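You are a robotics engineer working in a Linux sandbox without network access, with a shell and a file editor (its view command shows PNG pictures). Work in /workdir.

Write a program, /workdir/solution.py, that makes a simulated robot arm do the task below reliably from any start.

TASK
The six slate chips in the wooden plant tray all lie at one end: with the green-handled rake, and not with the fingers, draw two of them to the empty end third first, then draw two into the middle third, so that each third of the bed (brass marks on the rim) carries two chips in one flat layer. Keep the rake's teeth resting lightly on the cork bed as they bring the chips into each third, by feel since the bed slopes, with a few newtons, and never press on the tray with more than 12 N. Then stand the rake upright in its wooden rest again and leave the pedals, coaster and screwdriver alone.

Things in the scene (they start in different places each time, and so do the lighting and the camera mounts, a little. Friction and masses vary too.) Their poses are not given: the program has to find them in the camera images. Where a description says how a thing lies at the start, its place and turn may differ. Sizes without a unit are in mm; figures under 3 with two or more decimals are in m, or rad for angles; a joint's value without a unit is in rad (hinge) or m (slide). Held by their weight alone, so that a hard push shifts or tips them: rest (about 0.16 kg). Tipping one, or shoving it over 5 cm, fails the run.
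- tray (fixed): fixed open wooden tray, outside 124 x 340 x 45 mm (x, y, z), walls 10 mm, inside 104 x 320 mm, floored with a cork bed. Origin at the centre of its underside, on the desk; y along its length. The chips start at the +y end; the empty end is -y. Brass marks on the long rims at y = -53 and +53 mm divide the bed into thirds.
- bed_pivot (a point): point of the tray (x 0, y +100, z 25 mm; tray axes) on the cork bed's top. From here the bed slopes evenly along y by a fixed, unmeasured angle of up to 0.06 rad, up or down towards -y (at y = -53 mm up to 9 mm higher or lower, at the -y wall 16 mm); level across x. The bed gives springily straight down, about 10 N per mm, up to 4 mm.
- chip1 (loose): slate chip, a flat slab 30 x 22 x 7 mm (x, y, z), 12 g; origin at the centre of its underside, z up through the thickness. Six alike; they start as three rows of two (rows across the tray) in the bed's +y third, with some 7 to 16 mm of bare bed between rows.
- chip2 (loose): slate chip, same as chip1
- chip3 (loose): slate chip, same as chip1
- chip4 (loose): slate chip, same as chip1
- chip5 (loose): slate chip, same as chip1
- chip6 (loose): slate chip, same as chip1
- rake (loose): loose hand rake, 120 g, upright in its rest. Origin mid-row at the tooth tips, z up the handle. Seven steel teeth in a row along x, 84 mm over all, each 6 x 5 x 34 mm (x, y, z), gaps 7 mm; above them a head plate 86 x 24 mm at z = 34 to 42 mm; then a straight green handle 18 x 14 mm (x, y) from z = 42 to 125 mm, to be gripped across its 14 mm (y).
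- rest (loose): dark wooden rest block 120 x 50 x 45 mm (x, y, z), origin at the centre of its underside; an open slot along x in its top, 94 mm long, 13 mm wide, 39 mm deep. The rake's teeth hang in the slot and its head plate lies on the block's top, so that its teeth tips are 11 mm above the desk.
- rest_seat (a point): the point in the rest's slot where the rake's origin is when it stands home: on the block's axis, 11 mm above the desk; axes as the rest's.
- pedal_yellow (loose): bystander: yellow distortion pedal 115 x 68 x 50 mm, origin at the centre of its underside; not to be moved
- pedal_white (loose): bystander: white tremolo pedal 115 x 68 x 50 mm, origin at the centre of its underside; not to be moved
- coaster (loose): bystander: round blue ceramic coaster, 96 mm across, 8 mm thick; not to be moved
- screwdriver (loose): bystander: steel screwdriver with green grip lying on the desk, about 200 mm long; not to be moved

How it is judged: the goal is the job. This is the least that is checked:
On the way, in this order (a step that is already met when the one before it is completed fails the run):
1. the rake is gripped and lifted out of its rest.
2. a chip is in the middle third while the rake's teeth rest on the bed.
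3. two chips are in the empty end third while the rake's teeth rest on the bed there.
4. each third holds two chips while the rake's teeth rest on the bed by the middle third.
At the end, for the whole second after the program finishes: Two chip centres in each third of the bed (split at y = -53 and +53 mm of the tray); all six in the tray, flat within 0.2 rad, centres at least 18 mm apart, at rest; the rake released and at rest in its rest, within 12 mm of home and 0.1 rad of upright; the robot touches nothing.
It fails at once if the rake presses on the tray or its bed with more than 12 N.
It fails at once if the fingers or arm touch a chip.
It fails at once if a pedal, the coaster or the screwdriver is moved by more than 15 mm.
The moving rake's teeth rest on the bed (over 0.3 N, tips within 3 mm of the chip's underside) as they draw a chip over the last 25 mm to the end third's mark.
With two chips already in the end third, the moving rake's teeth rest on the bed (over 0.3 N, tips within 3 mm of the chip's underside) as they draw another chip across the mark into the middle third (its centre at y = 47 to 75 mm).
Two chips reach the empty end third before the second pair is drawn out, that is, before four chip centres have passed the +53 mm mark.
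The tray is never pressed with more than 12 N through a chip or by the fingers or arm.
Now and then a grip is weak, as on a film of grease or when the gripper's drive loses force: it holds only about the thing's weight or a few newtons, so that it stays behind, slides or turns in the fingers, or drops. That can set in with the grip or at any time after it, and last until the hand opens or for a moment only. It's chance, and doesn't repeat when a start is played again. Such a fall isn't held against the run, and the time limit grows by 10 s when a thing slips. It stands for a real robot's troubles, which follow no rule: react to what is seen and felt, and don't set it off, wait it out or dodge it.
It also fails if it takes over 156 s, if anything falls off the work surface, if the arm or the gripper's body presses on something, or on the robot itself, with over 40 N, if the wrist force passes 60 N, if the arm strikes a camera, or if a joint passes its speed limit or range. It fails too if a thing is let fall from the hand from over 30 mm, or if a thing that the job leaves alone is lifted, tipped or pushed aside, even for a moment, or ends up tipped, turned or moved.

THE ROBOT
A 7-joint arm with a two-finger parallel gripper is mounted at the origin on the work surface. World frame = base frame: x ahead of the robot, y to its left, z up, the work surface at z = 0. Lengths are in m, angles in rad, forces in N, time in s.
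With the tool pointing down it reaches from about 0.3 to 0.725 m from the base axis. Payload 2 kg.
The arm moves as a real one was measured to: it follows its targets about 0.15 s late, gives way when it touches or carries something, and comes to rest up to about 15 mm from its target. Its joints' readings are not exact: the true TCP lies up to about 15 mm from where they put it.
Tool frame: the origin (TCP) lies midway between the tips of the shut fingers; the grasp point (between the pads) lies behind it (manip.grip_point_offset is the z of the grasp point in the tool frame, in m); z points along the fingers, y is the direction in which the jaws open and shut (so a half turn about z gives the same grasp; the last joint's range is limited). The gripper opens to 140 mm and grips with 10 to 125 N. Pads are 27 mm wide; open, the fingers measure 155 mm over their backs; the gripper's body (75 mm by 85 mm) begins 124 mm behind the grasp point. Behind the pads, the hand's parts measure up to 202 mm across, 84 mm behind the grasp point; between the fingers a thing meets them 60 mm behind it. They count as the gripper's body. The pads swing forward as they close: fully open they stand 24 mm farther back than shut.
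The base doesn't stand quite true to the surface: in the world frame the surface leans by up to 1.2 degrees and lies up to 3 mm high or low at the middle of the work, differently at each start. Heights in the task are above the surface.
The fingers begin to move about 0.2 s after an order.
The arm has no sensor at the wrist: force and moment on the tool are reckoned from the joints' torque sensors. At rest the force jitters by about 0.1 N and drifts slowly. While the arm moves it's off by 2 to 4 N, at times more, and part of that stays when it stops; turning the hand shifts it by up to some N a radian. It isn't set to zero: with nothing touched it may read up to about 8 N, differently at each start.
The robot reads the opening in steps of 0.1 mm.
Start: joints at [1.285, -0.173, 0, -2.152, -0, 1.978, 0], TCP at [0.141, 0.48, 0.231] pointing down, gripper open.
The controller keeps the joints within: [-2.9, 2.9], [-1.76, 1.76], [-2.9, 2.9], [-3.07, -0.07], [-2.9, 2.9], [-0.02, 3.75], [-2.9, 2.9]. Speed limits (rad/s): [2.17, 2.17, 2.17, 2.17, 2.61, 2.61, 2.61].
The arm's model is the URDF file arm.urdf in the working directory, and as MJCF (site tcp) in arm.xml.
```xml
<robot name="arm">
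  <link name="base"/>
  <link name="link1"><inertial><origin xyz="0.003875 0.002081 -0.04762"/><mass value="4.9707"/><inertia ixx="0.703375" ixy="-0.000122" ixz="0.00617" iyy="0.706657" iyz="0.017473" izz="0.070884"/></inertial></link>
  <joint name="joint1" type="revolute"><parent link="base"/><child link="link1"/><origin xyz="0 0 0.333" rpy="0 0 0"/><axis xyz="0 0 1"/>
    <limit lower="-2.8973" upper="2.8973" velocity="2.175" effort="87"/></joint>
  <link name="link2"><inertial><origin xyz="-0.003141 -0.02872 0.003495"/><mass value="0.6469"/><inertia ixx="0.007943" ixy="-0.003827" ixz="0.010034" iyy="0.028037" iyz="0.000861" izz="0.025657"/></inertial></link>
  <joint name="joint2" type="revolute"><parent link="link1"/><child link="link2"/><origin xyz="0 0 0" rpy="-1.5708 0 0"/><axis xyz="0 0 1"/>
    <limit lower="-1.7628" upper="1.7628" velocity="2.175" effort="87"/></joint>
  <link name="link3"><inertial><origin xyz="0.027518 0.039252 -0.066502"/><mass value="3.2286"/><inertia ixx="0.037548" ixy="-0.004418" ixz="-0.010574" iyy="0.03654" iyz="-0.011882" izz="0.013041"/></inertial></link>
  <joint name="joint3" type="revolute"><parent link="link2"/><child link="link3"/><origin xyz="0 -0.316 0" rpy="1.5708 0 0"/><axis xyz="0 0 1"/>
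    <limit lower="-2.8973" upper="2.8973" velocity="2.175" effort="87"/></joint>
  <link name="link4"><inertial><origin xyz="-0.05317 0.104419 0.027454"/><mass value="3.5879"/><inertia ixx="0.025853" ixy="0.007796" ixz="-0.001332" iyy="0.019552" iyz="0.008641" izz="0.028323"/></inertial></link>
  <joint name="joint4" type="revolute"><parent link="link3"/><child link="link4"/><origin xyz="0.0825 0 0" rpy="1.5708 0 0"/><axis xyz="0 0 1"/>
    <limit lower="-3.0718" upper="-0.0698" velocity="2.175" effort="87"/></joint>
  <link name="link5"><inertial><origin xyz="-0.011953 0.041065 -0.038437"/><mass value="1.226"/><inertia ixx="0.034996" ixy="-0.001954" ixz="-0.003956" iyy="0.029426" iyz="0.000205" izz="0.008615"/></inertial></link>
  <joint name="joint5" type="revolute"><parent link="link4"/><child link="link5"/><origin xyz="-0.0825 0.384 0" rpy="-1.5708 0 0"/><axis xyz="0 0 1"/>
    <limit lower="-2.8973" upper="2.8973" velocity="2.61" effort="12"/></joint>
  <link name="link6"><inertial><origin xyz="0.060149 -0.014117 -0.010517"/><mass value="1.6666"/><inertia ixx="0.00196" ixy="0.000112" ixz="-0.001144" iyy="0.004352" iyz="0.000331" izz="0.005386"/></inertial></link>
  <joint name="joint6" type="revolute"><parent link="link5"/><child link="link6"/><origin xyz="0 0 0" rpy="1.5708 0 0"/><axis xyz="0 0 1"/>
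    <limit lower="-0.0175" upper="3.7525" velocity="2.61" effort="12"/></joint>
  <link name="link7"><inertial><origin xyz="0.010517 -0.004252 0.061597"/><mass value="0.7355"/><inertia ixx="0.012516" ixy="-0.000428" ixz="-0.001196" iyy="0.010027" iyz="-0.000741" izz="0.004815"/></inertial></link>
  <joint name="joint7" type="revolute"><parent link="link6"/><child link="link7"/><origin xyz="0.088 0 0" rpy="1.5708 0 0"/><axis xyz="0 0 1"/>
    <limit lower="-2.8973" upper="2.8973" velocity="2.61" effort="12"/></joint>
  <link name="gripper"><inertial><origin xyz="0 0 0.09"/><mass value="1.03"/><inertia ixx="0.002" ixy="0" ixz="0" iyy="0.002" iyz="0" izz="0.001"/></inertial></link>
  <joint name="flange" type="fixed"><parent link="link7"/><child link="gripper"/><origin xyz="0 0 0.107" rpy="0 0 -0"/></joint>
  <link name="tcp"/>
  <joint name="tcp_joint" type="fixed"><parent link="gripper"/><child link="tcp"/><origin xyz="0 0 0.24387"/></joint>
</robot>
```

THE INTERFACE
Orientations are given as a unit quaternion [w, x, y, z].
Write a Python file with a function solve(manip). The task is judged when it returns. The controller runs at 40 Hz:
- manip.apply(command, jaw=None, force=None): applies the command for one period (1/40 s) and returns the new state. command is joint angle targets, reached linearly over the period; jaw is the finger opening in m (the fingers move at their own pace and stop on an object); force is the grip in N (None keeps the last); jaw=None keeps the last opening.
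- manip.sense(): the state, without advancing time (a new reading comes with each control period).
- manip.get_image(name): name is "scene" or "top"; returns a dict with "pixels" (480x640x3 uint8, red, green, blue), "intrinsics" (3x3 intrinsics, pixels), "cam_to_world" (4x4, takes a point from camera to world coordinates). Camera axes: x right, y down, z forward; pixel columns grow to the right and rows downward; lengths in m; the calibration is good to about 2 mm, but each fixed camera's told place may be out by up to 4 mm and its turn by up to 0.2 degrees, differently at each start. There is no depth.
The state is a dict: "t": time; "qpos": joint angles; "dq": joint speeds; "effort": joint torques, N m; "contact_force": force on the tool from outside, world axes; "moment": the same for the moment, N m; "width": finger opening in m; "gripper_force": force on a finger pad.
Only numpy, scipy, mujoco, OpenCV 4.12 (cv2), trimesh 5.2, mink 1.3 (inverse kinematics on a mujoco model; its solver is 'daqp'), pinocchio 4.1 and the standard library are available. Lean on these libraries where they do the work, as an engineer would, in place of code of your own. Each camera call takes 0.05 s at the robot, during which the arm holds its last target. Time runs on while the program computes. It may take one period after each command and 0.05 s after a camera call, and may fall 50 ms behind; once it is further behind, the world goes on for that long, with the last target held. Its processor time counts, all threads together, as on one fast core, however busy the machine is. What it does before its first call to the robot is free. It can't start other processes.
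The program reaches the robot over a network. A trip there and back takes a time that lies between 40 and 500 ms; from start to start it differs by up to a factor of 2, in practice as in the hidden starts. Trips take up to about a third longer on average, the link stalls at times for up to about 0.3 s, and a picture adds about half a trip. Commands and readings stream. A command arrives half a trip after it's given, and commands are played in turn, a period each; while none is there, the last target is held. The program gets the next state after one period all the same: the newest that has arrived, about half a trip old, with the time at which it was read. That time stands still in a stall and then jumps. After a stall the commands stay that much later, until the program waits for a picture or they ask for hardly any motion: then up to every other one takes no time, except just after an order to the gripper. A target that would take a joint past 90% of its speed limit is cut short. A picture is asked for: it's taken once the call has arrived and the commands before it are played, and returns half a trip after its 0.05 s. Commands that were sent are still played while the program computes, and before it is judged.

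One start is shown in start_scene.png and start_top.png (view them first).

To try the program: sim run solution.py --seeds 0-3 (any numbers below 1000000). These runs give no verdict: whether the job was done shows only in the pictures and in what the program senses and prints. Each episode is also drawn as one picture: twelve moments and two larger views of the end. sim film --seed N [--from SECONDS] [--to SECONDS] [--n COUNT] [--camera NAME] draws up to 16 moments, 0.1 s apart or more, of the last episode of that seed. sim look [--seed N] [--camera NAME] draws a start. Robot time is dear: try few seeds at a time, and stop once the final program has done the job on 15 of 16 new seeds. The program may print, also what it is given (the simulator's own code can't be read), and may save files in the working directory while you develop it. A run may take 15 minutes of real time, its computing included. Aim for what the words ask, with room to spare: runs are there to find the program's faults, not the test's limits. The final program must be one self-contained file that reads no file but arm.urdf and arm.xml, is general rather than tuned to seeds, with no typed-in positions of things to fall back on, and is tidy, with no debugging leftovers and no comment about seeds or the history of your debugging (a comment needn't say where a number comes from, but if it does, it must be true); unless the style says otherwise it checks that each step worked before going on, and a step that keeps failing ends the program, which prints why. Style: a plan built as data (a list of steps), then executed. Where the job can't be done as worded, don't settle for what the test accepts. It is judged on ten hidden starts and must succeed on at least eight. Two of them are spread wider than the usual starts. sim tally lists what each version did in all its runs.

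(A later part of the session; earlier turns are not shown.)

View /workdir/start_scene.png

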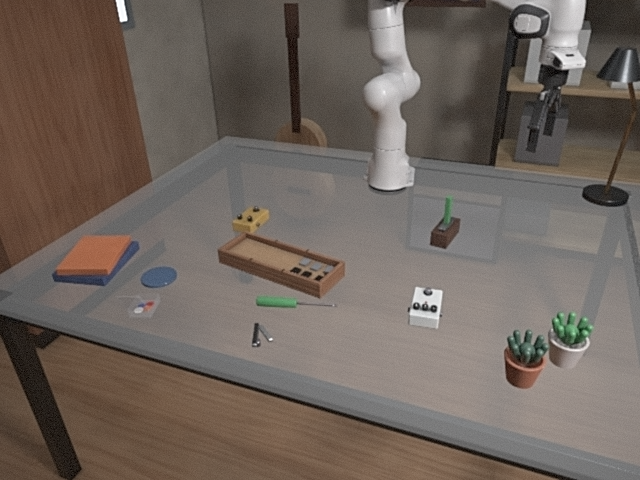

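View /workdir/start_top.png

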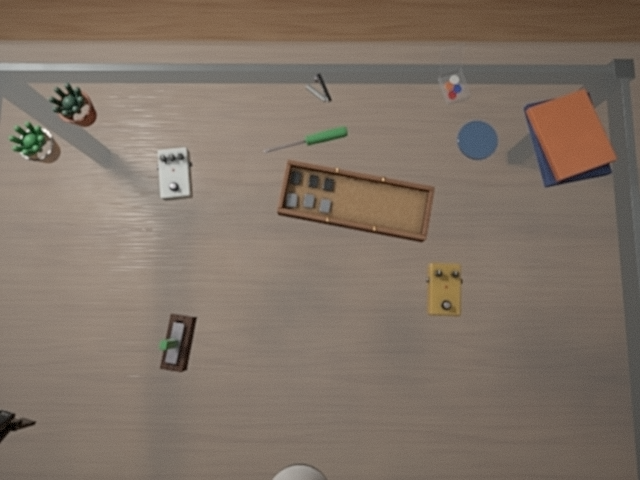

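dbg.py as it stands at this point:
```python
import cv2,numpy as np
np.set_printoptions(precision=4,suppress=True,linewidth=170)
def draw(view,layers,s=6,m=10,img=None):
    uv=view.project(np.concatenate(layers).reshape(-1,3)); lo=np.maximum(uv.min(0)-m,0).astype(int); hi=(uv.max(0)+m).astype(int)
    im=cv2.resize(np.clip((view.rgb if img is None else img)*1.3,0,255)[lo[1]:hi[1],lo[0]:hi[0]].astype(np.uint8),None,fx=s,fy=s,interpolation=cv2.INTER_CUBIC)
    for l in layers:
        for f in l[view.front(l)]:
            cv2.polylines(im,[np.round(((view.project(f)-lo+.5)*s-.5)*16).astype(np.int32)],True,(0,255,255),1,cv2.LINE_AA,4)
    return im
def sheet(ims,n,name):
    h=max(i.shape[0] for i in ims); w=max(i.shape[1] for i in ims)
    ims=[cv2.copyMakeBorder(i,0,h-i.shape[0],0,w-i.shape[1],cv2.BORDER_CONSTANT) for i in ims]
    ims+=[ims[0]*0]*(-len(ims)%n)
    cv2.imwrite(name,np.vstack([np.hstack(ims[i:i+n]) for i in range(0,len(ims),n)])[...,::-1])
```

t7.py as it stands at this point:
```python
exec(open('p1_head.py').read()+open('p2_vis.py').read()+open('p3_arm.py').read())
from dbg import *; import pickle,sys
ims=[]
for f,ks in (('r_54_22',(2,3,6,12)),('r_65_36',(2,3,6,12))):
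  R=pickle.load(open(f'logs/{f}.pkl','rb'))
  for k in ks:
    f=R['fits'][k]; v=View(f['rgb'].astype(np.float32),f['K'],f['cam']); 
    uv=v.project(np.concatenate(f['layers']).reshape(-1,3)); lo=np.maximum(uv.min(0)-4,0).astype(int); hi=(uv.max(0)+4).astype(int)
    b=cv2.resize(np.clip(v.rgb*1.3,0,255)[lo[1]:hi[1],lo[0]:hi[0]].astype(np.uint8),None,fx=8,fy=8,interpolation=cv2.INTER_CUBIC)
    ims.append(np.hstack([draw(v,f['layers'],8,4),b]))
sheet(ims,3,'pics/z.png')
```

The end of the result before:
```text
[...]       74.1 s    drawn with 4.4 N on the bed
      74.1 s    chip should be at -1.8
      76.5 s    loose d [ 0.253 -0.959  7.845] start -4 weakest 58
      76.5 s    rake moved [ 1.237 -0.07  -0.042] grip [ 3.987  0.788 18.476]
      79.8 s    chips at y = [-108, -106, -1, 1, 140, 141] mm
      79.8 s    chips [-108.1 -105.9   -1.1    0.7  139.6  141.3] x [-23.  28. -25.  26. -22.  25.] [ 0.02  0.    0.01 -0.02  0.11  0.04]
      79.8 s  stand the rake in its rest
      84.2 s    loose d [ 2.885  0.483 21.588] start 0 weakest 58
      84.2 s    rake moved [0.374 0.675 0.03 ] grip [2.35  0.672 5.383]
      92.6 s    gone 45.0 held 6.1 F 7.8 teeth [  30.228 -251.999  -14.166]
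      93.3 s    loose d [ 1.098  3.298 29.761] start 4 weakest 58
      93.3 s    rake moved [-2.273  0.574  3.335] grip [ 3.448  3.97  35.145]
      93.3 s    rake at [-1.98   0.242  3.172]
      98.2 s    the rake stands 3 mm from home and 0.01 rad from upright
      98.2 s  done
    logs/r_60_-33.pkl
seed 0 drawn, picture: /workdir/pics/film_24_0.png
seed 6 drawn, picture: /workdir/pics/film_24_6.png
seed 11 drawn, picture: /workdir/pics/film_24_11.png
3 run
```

```bash
cd /workdir; cat > t7.py <<'E'
exec(open('p1_head.py').read()+open('p2_vis.py').read()+open('p3_arm.py').read())
from dbg import *; import pickle,sys
ims=[]
for a in sys.argv[1:]:
  f,ts=a.split(':'); R=pickle.load(open(f'logs/{f}.pkl','rb'))
  for t in ts.split(','):
    f=min(R['fits'][::-1],key=lambda f:abs(f['t']-float(t))); v=View(f['rgb'].astype(np.float32),f['K'],f['cam']); 
    uv=v.project(np.concatenate(f['layers']).reshape(-1,3)); lo=np.maximum(uv.min(0)-6,0).astype(int); hi=(uv.max(0)+6).astype(int)
    b=cv2.resize(np.clip(v.rgb*1.3,0,255)[lo[1]:hi[1],lo[0]:hi[0]].astype(np.uint8),None,fx=8,fy=8,interpolation=cv2.INTER_CUBIC); cv2.putText(b,t,(2,14),0,.6,(255,255,0))
    ims.append(np.hstack([draw(v,f['layers'],8,6),b]))
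sheet(ims,3,'pics/z.png')
E
python t7.py r_54_23:17.3,22.6,38.4 r_61_-23:13.5,19,42.6,67,69.8,74.7
```

View /workdir/pics/z.png

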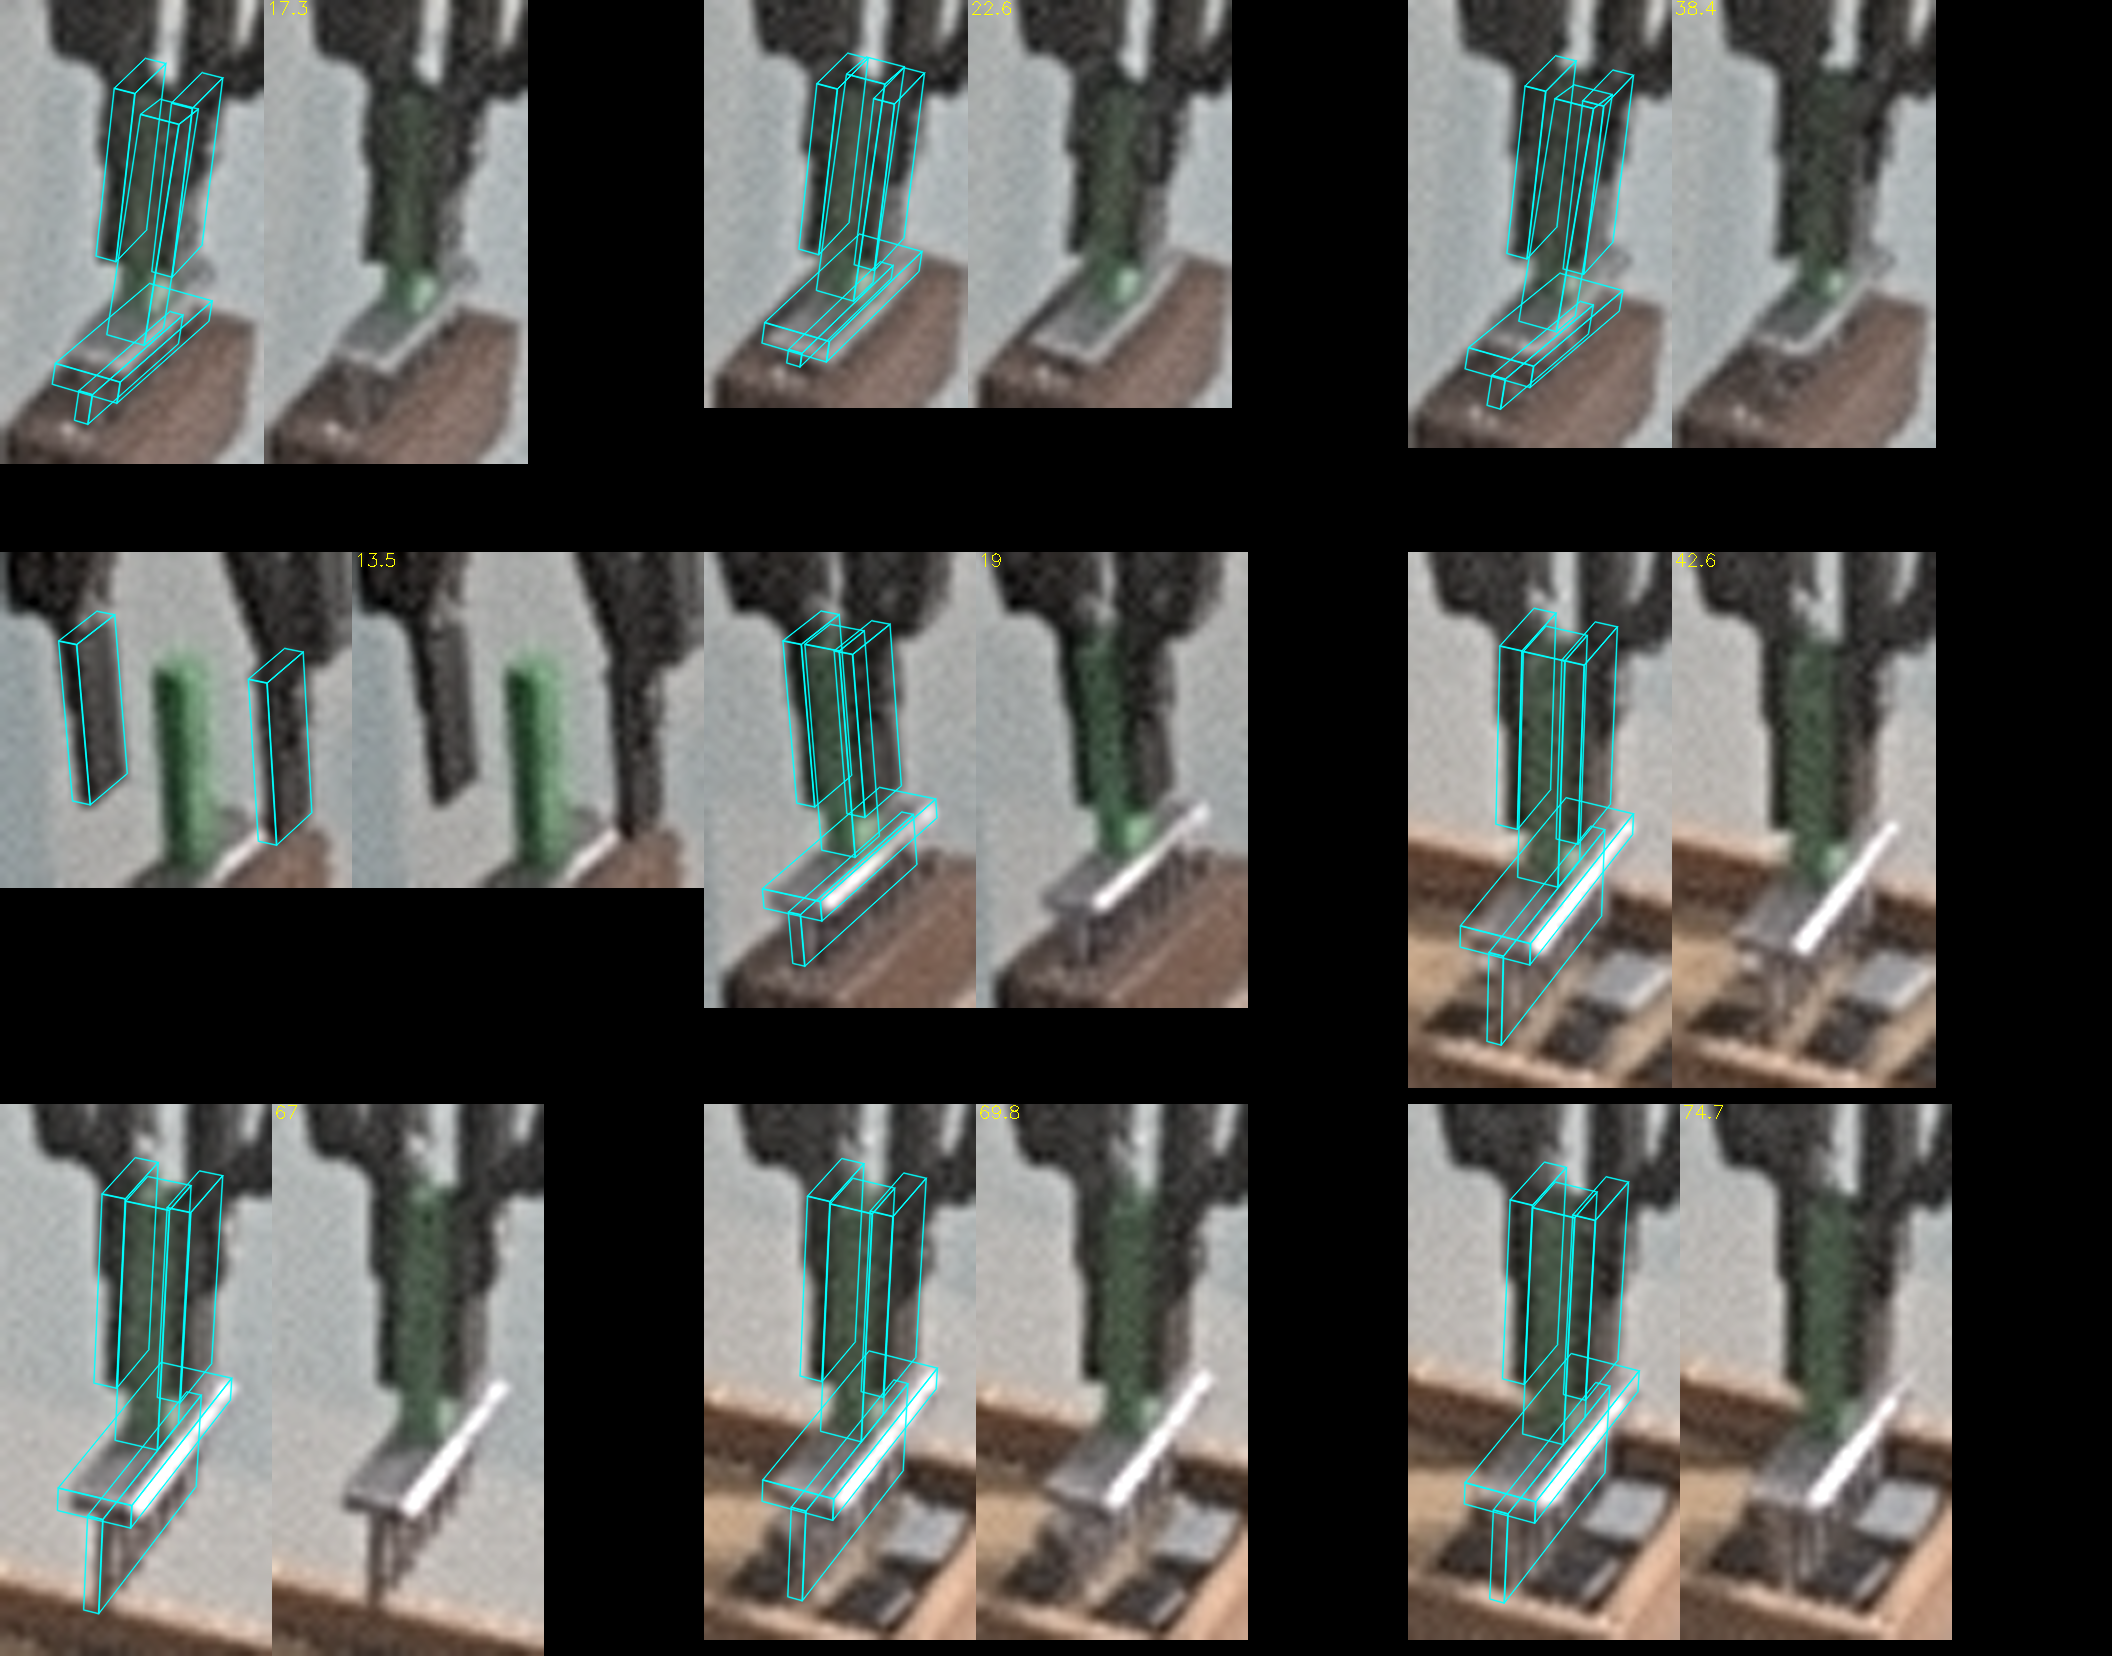

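```bash
cd /workdir; cat > bench.py <<'E'
import sys,pickle,glob
from dbg import *
exec(''.join(open(f).read() for f in ('p1_head.py','p2_vis.py','p3_arm.py','p4_job.py')))
def DBG(*a):pass
def DBG3(*a):pass
def load(f):
    R=pickle.load(open(f,'rb')); shots=list(R['shots'])
    class M:
        st=shots[0][2]
        def sense(m): return m.st
        def get_image(m,n):
            k,r,m.st=shots.pop(0); return r
    j=Job(M()); j.look_around(); mk=lambda r:View(r['pixels'].astype('f'),r['intrinsics'],r['cam_to_world'])
    sh=[(n,mk(r),s) for n,r,s in R['shots']]; sh=sh[4:]
    # draws: ends
    D=np.array(R['draw']); ends=list(D[np.r_[np.diff(D[:,0])>3,True],0]); L=R['log']
    tops=[(v,s) for n,v,s in sh if n=='top' and .012<s['width']<.015]
    held=[(v.moved(j.scene_turn@j.chips_turn),s) for n,v,s in sh if n=='scene' and .012<s['width']<.015]
    j.x=min(R['fits'],key=lambda F:abs(F['t']-ends[0]))['x'].copy(); j.x[GRIP][[0,2]]=0
    # level by the contact during the draws
    ys=[];zs=[]
    for e in ends:
        for l in L[::8]:
            if e-3.5<l['t']<e: j.arm.state=l; p=j.teeth(); ys.append(p[1]); zs.append(p[2]+.0004)
    a,b=np.polyfit(np.array(ys)-.1,zs,1); j.x[13]+=a; j.x[9]-=b
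    truth=[]
    for k,e in enumerate(ends):
        ymin=9
        for l in L:
            if e<l['t']<e+1.5: j.arm.state=l; ymin=min(ymin,j.teeth()[1])
        ch=measure_chips(tops[k][0],j.tray,j.slope(),spot_chips(tops[k][0],bed_frame(j.tray,j.slope()))); truth.append(ch[2*k:2*k+2,1].mean()+.0135-ymin)
    pics=[]
    for v,s in held:
        j.arm.state=s; p=j.teeth()
        if abs(p[0])<.02 and p[2]<.03 and p[1]>-.02: pics.append((v,s))
    return j,truth,pics,[(v,s) for v,s in held]
def variant(j,v,s,parts,luma=False,maskplate=False,length=25,blur=.9,gamma=1):
    j.arm.state=s; w=s['width']; ex,ey=j.tray[:3,0],j.tray[:3,1]
    def sc(d,length=65):
        x=j.x.copy(); x[SHIFT]+=d[0]*ex+d[1]*ey; near,far=pad_model(j.hand(x),w,v.eye,length); h,p,t=rake_model(j.rake(x)); return [(v,[near,h,far,p,t])]
    d=np.zeros(2); back=j.backdrop['bare']
    for sm in (1.2,0):
        l=sc(d,length)[0][1]; hid=[box(facing_ahead(j.tray),(52,-170,0),(62,170,45))]
        if maskplate:
            x=j.x.copy(); x[SHIFT]+=d[0]*ex+d[1]*ey; hid.append(box(j.rake(x),(-46,-15,31),(46,15,44)))
        im,bk=(v.brightness(),back.brightness()) if luma else (v.rgb,back.rgb)
        im,bk=[128*(a/128)**gamma for a in (im,bk)]
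        P=Patch(*sc(d)[0],image=im,backdrop=bk,focus=[l[k] for k in parts],hidden=hid,smooth=sm,blur=blur)
        d,_=fit([P],sc,np.zeros(2),spread(.004,.004),d)
    return d
if __name__=='__main__':
    np.set_printoptions(precision=1)
    data=[load(f'logs/{f}.pkl') for f in ('r_54_22','r_65_36','r_45_33','r_65_37','r_61_-23','r_60_-33')]
    print('truth',[np.round(np.array(t)*1e3,1) for _,t,_,_ in data])
    for name,kw in dict(all=dict(parts=[0,2,3,4]),all_luma=dict(parts=[0,2,3,4],luma=1),pads=dict(parts=[0,2]),pads_luma=dict(parts=[0,2],luma=1),noplate=dict(parts=[0,2,4],maskplate=1),noplate_luma=dict(parts=[0,2,4],maskplate=1,luma=1),padsonly=dict(parts=[0,2],maskplate=1,luma=1),padsonly_g=dict(parts=[0,2],maskplate=1,luma=1,gamma=2),all_g=dict(parts=[0,2,3,4],luma=1,gamma=2),all_g5=dict(parts=[0,2,3,4],luma=1,gamma=.5),pads_b=dict(parts=[0,2],luma=1,blur=.6),all_b=dict(parts=[0,2,3,4],luma=1,blur=.6)).items():
        o=[np.array([variant(j,v,s,**kw) for v,s in pics])*1e3-[0,t[1]*1e3] for j,t,pics,_ in data]
        print(f'{name:14s} y',np.array([a[:,1].mean() for a in o]),'sd',np.array([a[:,1].std() for a in o]),'x',np.array([a[:,0].mean() for a in o]),'sd',np.array([a[:,0].std() for a in o]))
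E
OMP_NUM_THREADS=1 python bench.py
```

```text
truth [array([5.6, 5.9]), array([1.9, 1.4]), array([4.7, 4.4]), array([4.1, 3.5]), array([3.4, 4.1]), array([2.4, 2. ])]
all            y [-4.4 -1.8 -2.4 -1.6 -3.5 -2. ] sd [0.3 0.2 0.3 0.1 0.4 0.3] x [-0.  -1.7  1.   0.  -2.7  0.1] sd [1.1 0.5 0.8 0.5 2.4 0.9]
all_luma       y [-4.5 -1.8 -2.6 -1.6 -3.5 -2.1] sd [0.3 0.2 0.3 0.1 0.4 0.3] x [ 0.1 -1.7  0.7 -0.  -2.2  0.1] sd [1.  0.5 0.7 0.5 1.9 0.7]
pads           y [-3.9 -1.6 -2.6 -1.7 -3.3 -2.4] sd [0.5 0.3 0.5 0.2 0.3 0.2] x [ 0.6  1.2  1.  -0.1 -3.2  0.1] sd [0.8 0.6 1.2 0.4 1.4 0.6]
pads_luma      y [-4.1 -1.6 -2.8 -1.7 -3.4 -2.3] sd [0.5 0.3 0.4 0.2 0.3 0.2] x [ 0.5  1.   0.7 -0.1 -2.2  0.1] sd [0.7 0.5 1.  0.3 1.2 0.6]
noplate        y [-3.2 -1.5 -2.8 -1.5 -1.5 -0.8] sd [0.9 0.2 0.6 0.8 1.  0.9] x [2.4 1.2 1.7 0.2 1.9 0.7] sd [1.1 1.  2.  2.  3.1 2.5]
noplate_luma   y [-3.7 -1.6 -3.  -1.7 -2.  -1.2] sd [0.7 0.2 0.5 0.6 0.6 0.8] x [1.6 0.8 1.2 0.1 0.8 0.4] sd [0.8 0.7 1.5 1.5 1.5 1.8]
padsonly       y [-5.1 -1.7 -3.5 -2.1 -2.1 -1.3] sd [0.6 0.2 0.7 0.3 0.6 0.9] x [ 0.2  0.5  0.9 -0.7 -0.2  1.5] sd [0.5 0.6 1.3 0.6 1.3 0.8]
padsonly_g     y [-5.2 -1.9 -2.6 -2.1 -1.5 -0.7] sd [0.2 0.1 0.5 0.2 0.6 0.9] x [-2.2  0.8 -0.1 -0.7 -2.6 -1.3] sd [0.4 0.6 0.7 0.8 0.7 2. ]
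all_g          y [-4.6 -2.  -2.2 -1.4 -3.6 -1.7] sd [0.3 0.2 0.1 0.  0.4 0.5] x [-1.1 -1.6  0.6  0.3 -4.4 -0.8] sd [0.6 0.5 0.8 0.6 1.8 1.3]
all_g5         y [-4.4 -1.7 -2.9 -1.9 -3.4 -2.4] sd [0.3 0.2 0.3 0.2 0.4 0.3] x [ 1.  -1.6  0.8 -0.  -0.6  0.2] sd [1.1 0.5 1.  0.6 1.4 0.6]
pads_b         y [-4.  -1.7 -2.5 -1.7 -3.3 -2. ] sd [0.4 0.2 0.5 0.2 0.3 0.2] x [ 0.3  1.2  0.7  0.2 -2.9  0.1] sd [0.7 0.5 1.1 0.3 1.2 0.7]
all_b          y [-4.3 -1.9 -2.4 -1.6 -3.3 -2. ] sd [0.3 0.2 0.3 0.1 0.3 0.3] x [-0.1 -1.8  0.5  0.2 -2.5  0.1] sd [0.9 0.7 0.5 0.5 1.8 0.8]
```

```bash
cd /workdir; cat > b2.py <<'E'
from bench import *
np.set_printoptions(precision=2)
for f,w in (('r_54_22','w_54_23'),('r_45_33','w_45_33')):
    j,t,pics,held=load(f'logs/{f}.pkl'); print('chip truth',np.array(t)*1e3)
    W=pickle.load(open(f'logs/{w}.pkl','rb'))
    for F in W['fits'][3:]:
        j.arm.state=F['state']; v=View(F['rgb'].astype('f'),F['K'],F['cam'])
        print(' wall run',round(F['t'],1),j.teeth()*1e3,angles(between(j.tray,j.rake()))*1e3,variant(j,v,F['state'],[0,2,3,4])*1e3)
    for v,s in held:
        j.arm.state=s; print(' draw run',round(s['t'],1),j.teeth()*1e3,angles(between(j.tray,j.rake()))*1e3,variant(j,v,s,[0,2,3,4])*1e3)
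    L=pickle.load(open(f'logs/{f}.pkl','rb'))['log']
    for l in L[::4]:
        if f=='r_54_22' and 52<l['t']<56.2: j.arm.state=l; print(round(l['t'],2),j.teeth()*1e3,end=' | ')
    print()
E
OMP_NUM_THREADS=1 python b2.py
```

```text
chip truth [5.56 5.93]
 wall run 20.7 [-2.99 14.42 46.01] [ 1.42 -0.71  5.24] [-0.14  1.87]
 wall run 28.1 [-2.07 15.61 -0.77] [ 0.03 -0.7   5.87] [0.29 1.2 ]
 wall run 34.5 [ -3.05 -54.13  -1.03] [-0.89  0.69  7.15] [0.53 1.65]
 wall run 38.3 [  -2.17 -150.2    12.7 ] [0.23 2.31 7.35] [1.35 2.51]
 wall run 44.4 [  -3.52 -163.53   11.7 ] [2.04 0.98 6.9 ] [1.71 3.61]
 wall run 50.0 [-4.12 25.26 12.07] [-1.03 -0.3  10.34] [-1.    1.25]
 wall run 56.0 [ 6.73 25.57  8.42] [-6.   17.   12.82] [-0.3   1.64]
 wall run 60.1 [-2.6  26.47 11.35] [-1.89 -0.21 11.58] [-0.98  1.24]
 wall run 66.2 [-14.21  26.4    9.56] [ -0.6  -10.92  11.56] [-0.15  1.17]
 wall run 71.3 [ -3.55 144.55  10.29] [-2.15  1.14 11.13] [-1.88  0.88]
 wall run 77.4 [ -3.09 154.09   6.92] [-12.72   5.2    4.98] [-1.5   0.18]
 draw run 20.8 [-1.33 13.13 45.21] [-3.65 10.74 -0.19] [-0.57  2.41]
 draw run 28.2 [-0.75 15.51 -0.4 ] [-4.41 15.59 -0.35] [0.62 1.81]
 draw run 34.8 [ -1.95 -54.41  -0.36] [-6.03 18.37  0.8 ] [0.11 2.23]
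 draw run 39.0 [-0.5  85.38 14.14] [ -5.23  20.42 -19.96] [-2.01  1.16]
 draw run 45.0 [ 0.02 83.34 -0.67] [ -7.18  20.76 -19.69] [0.72 1.44]
 draw run 54.2 [  0.14 -92.73  -0.98] [-5.62 23.02  0.13] [0.69 2.32]
 draw run 63.2 [  1.38 125.95  13.87] [-7.22 21.79  0.06] [-0.65  1.31]
 draw run 69.3 [  0.64 123.1   -0.96] [-9.51 22.3  -1.4 ] [1.24 1.37]
 draw run 76.0 [ 0.33  7.93 -0.27] [-5.98 23.57 -2.25] [-0.06  1.89]
 draw run 84.4 [-165.07  172.72   32.23] [-9.68 24.69 63.64] [-0.11  2.63]
52.05 [  0.38 -68.31  -0.61] | 52.12 [  0.35 -69.98  -0.64] | 52.22 [  0.31 -72.52  -0.7 ] | 52.4 [  0.3  -77.15  -0.71] | 52.5 [  0.31 -79.69  -0.72] | 52.62 [  0.29 -82.85  -0.75] | 52.7 [  0.26 -84.76  -0.77] | 52.79 [  0.24 -87.07  -0.82] | 52.88 [  0.2  -89.28  -0.87] | 53.02 [  0.18 -91.7   -0.95] | 53.11 [  0.14 -92.51  -1.  ] | 53.21 [  0.13 -92.77  -1.  ] | 53.29 [  0.11 -92.73  -1.  ] | 54.21 [  0.12 -92.72  -0.99] | 54.39 [  0.14 -92.73  -1.  ] | 54.45 [  0.15 -92.74  -0.98] | 54.55 [  0.14 -92.73  -0.98] | 54.7 [  0.12 -92.73  -0.99] | 54.8 [  0.14 -92.73  -0.99] | 54.87 [  0.11 -92.71  -1.  ] | 54.97 [  0.96 -92.65   0.02] | 55.04 [  0.93 -92.64   1.45] | 55.18 [  0.28 -92.37   2.97] | 55.27 [  0.19 -92.     4.42] | 55.35 [  0.38 -91.47   6.77] | 55.51 [  0.74 -90.6   12.15] | 55.61 [  0.68 -90.23  14.63] | 55.68 [  0.58 -90.05  15.64] | 55.77 [  0.51 -90.01  16.02] | 55.88 [  0.53 -89.99  16.03] | 56.01 [  0.54 -90.01  16.04] | 56.1 [  0.53 -90.02  16.04] | 
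chip truth [4.68 4.41]
 wall run 19.8 [-0.98 18.22 45.48] [-3.14  1.84  8.1 ] [0.64 3.29]
 wall run 27.2 [ 0.51 16.8  -0.35] [-2.83 -1.46  0.85] [2.42 2.21]
 wall run 33.5 [ -0.66 -52.95  -0.8 ] [-3.63 -3.24  3.78] [1.25 2.19]
 wall run 37.0 [  -1.12 -149.82   12.23] [-3.88 -1.76  6.43] [3.68 4.97]
 wall run 42.9 [  -2.28 -162.55   10.63] [ 2.16 -5.05  2.85] [3.49 6.16]
 wall run 48.4 [-1.67 25.11 13.17] [-5.33 -7.38  6.04] [-0.34  2.24]
 wall run 54.5 [ 9.3  25.86  9.34] [-10.42  10.86   6.4 ] [0.93 2.75]
 wall run 58.1 [ 0.4  27.25 12.96] [-4.38 -9.57  3.69] [0.21 2.16]
 wall run 64.2 [-12.07  27.74  12.05] [ -2.12 -15.67   0.26] [1.5  2.53]
 wall run 69.2 [ -0.14 145.67  13.06] [ -4.5  -10.08   1.22] [1.67 2.35]
 wall run 75.1 [ -1.82 155.75  10.55] [-13.01  -3.77  -1.76] [-1.48  0.12]
 draw run 20.1 [ 0.66 17.17 46.2 ] [-6.14  2.08  8.28] [1.06 3.38]
 draw run 27.4 [ 1.22 17.22 -0.38] [-4.89 -1.65 -1.1 ] [2.1  2.37]
 draw run 33.6 [  1.23 -52.19  -0.82] [-4.86 -2.92 -0.29] [1.23 2.83]
 draw run 37.6 [ 0.98 86.31 15.55] [-5.11 -1.83  0.42] [-0.31  1.9 ]
 draw run 43.7 [ 1.35 84.03 -0.64] [-5.3  -1.32 -0.55] [1.46 1.96]
 draw run 52.8 [  0.14 -94.97  -0.78] [-11.04   0.45   0.16] [1.16 2.93]
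 draw run 61.5 [  0.94 123.3   14.99] [-5.74 -2.4  12.19] [0.34 1.69]
 draw run 67.8 [  0.17 121.08  -1.  ] [-6.05 -2.26  9.57] [1.44 1.66]
 draw run 74.5 [-0.29  5.7  -0.18] [-9.45 -1.33  0.7 ] [1.12 2.27]
 draw run 82.3 [-128.26  251.38   29.98] [ -5.34  -1.12 257.72] [-3.06 -0.22]
```

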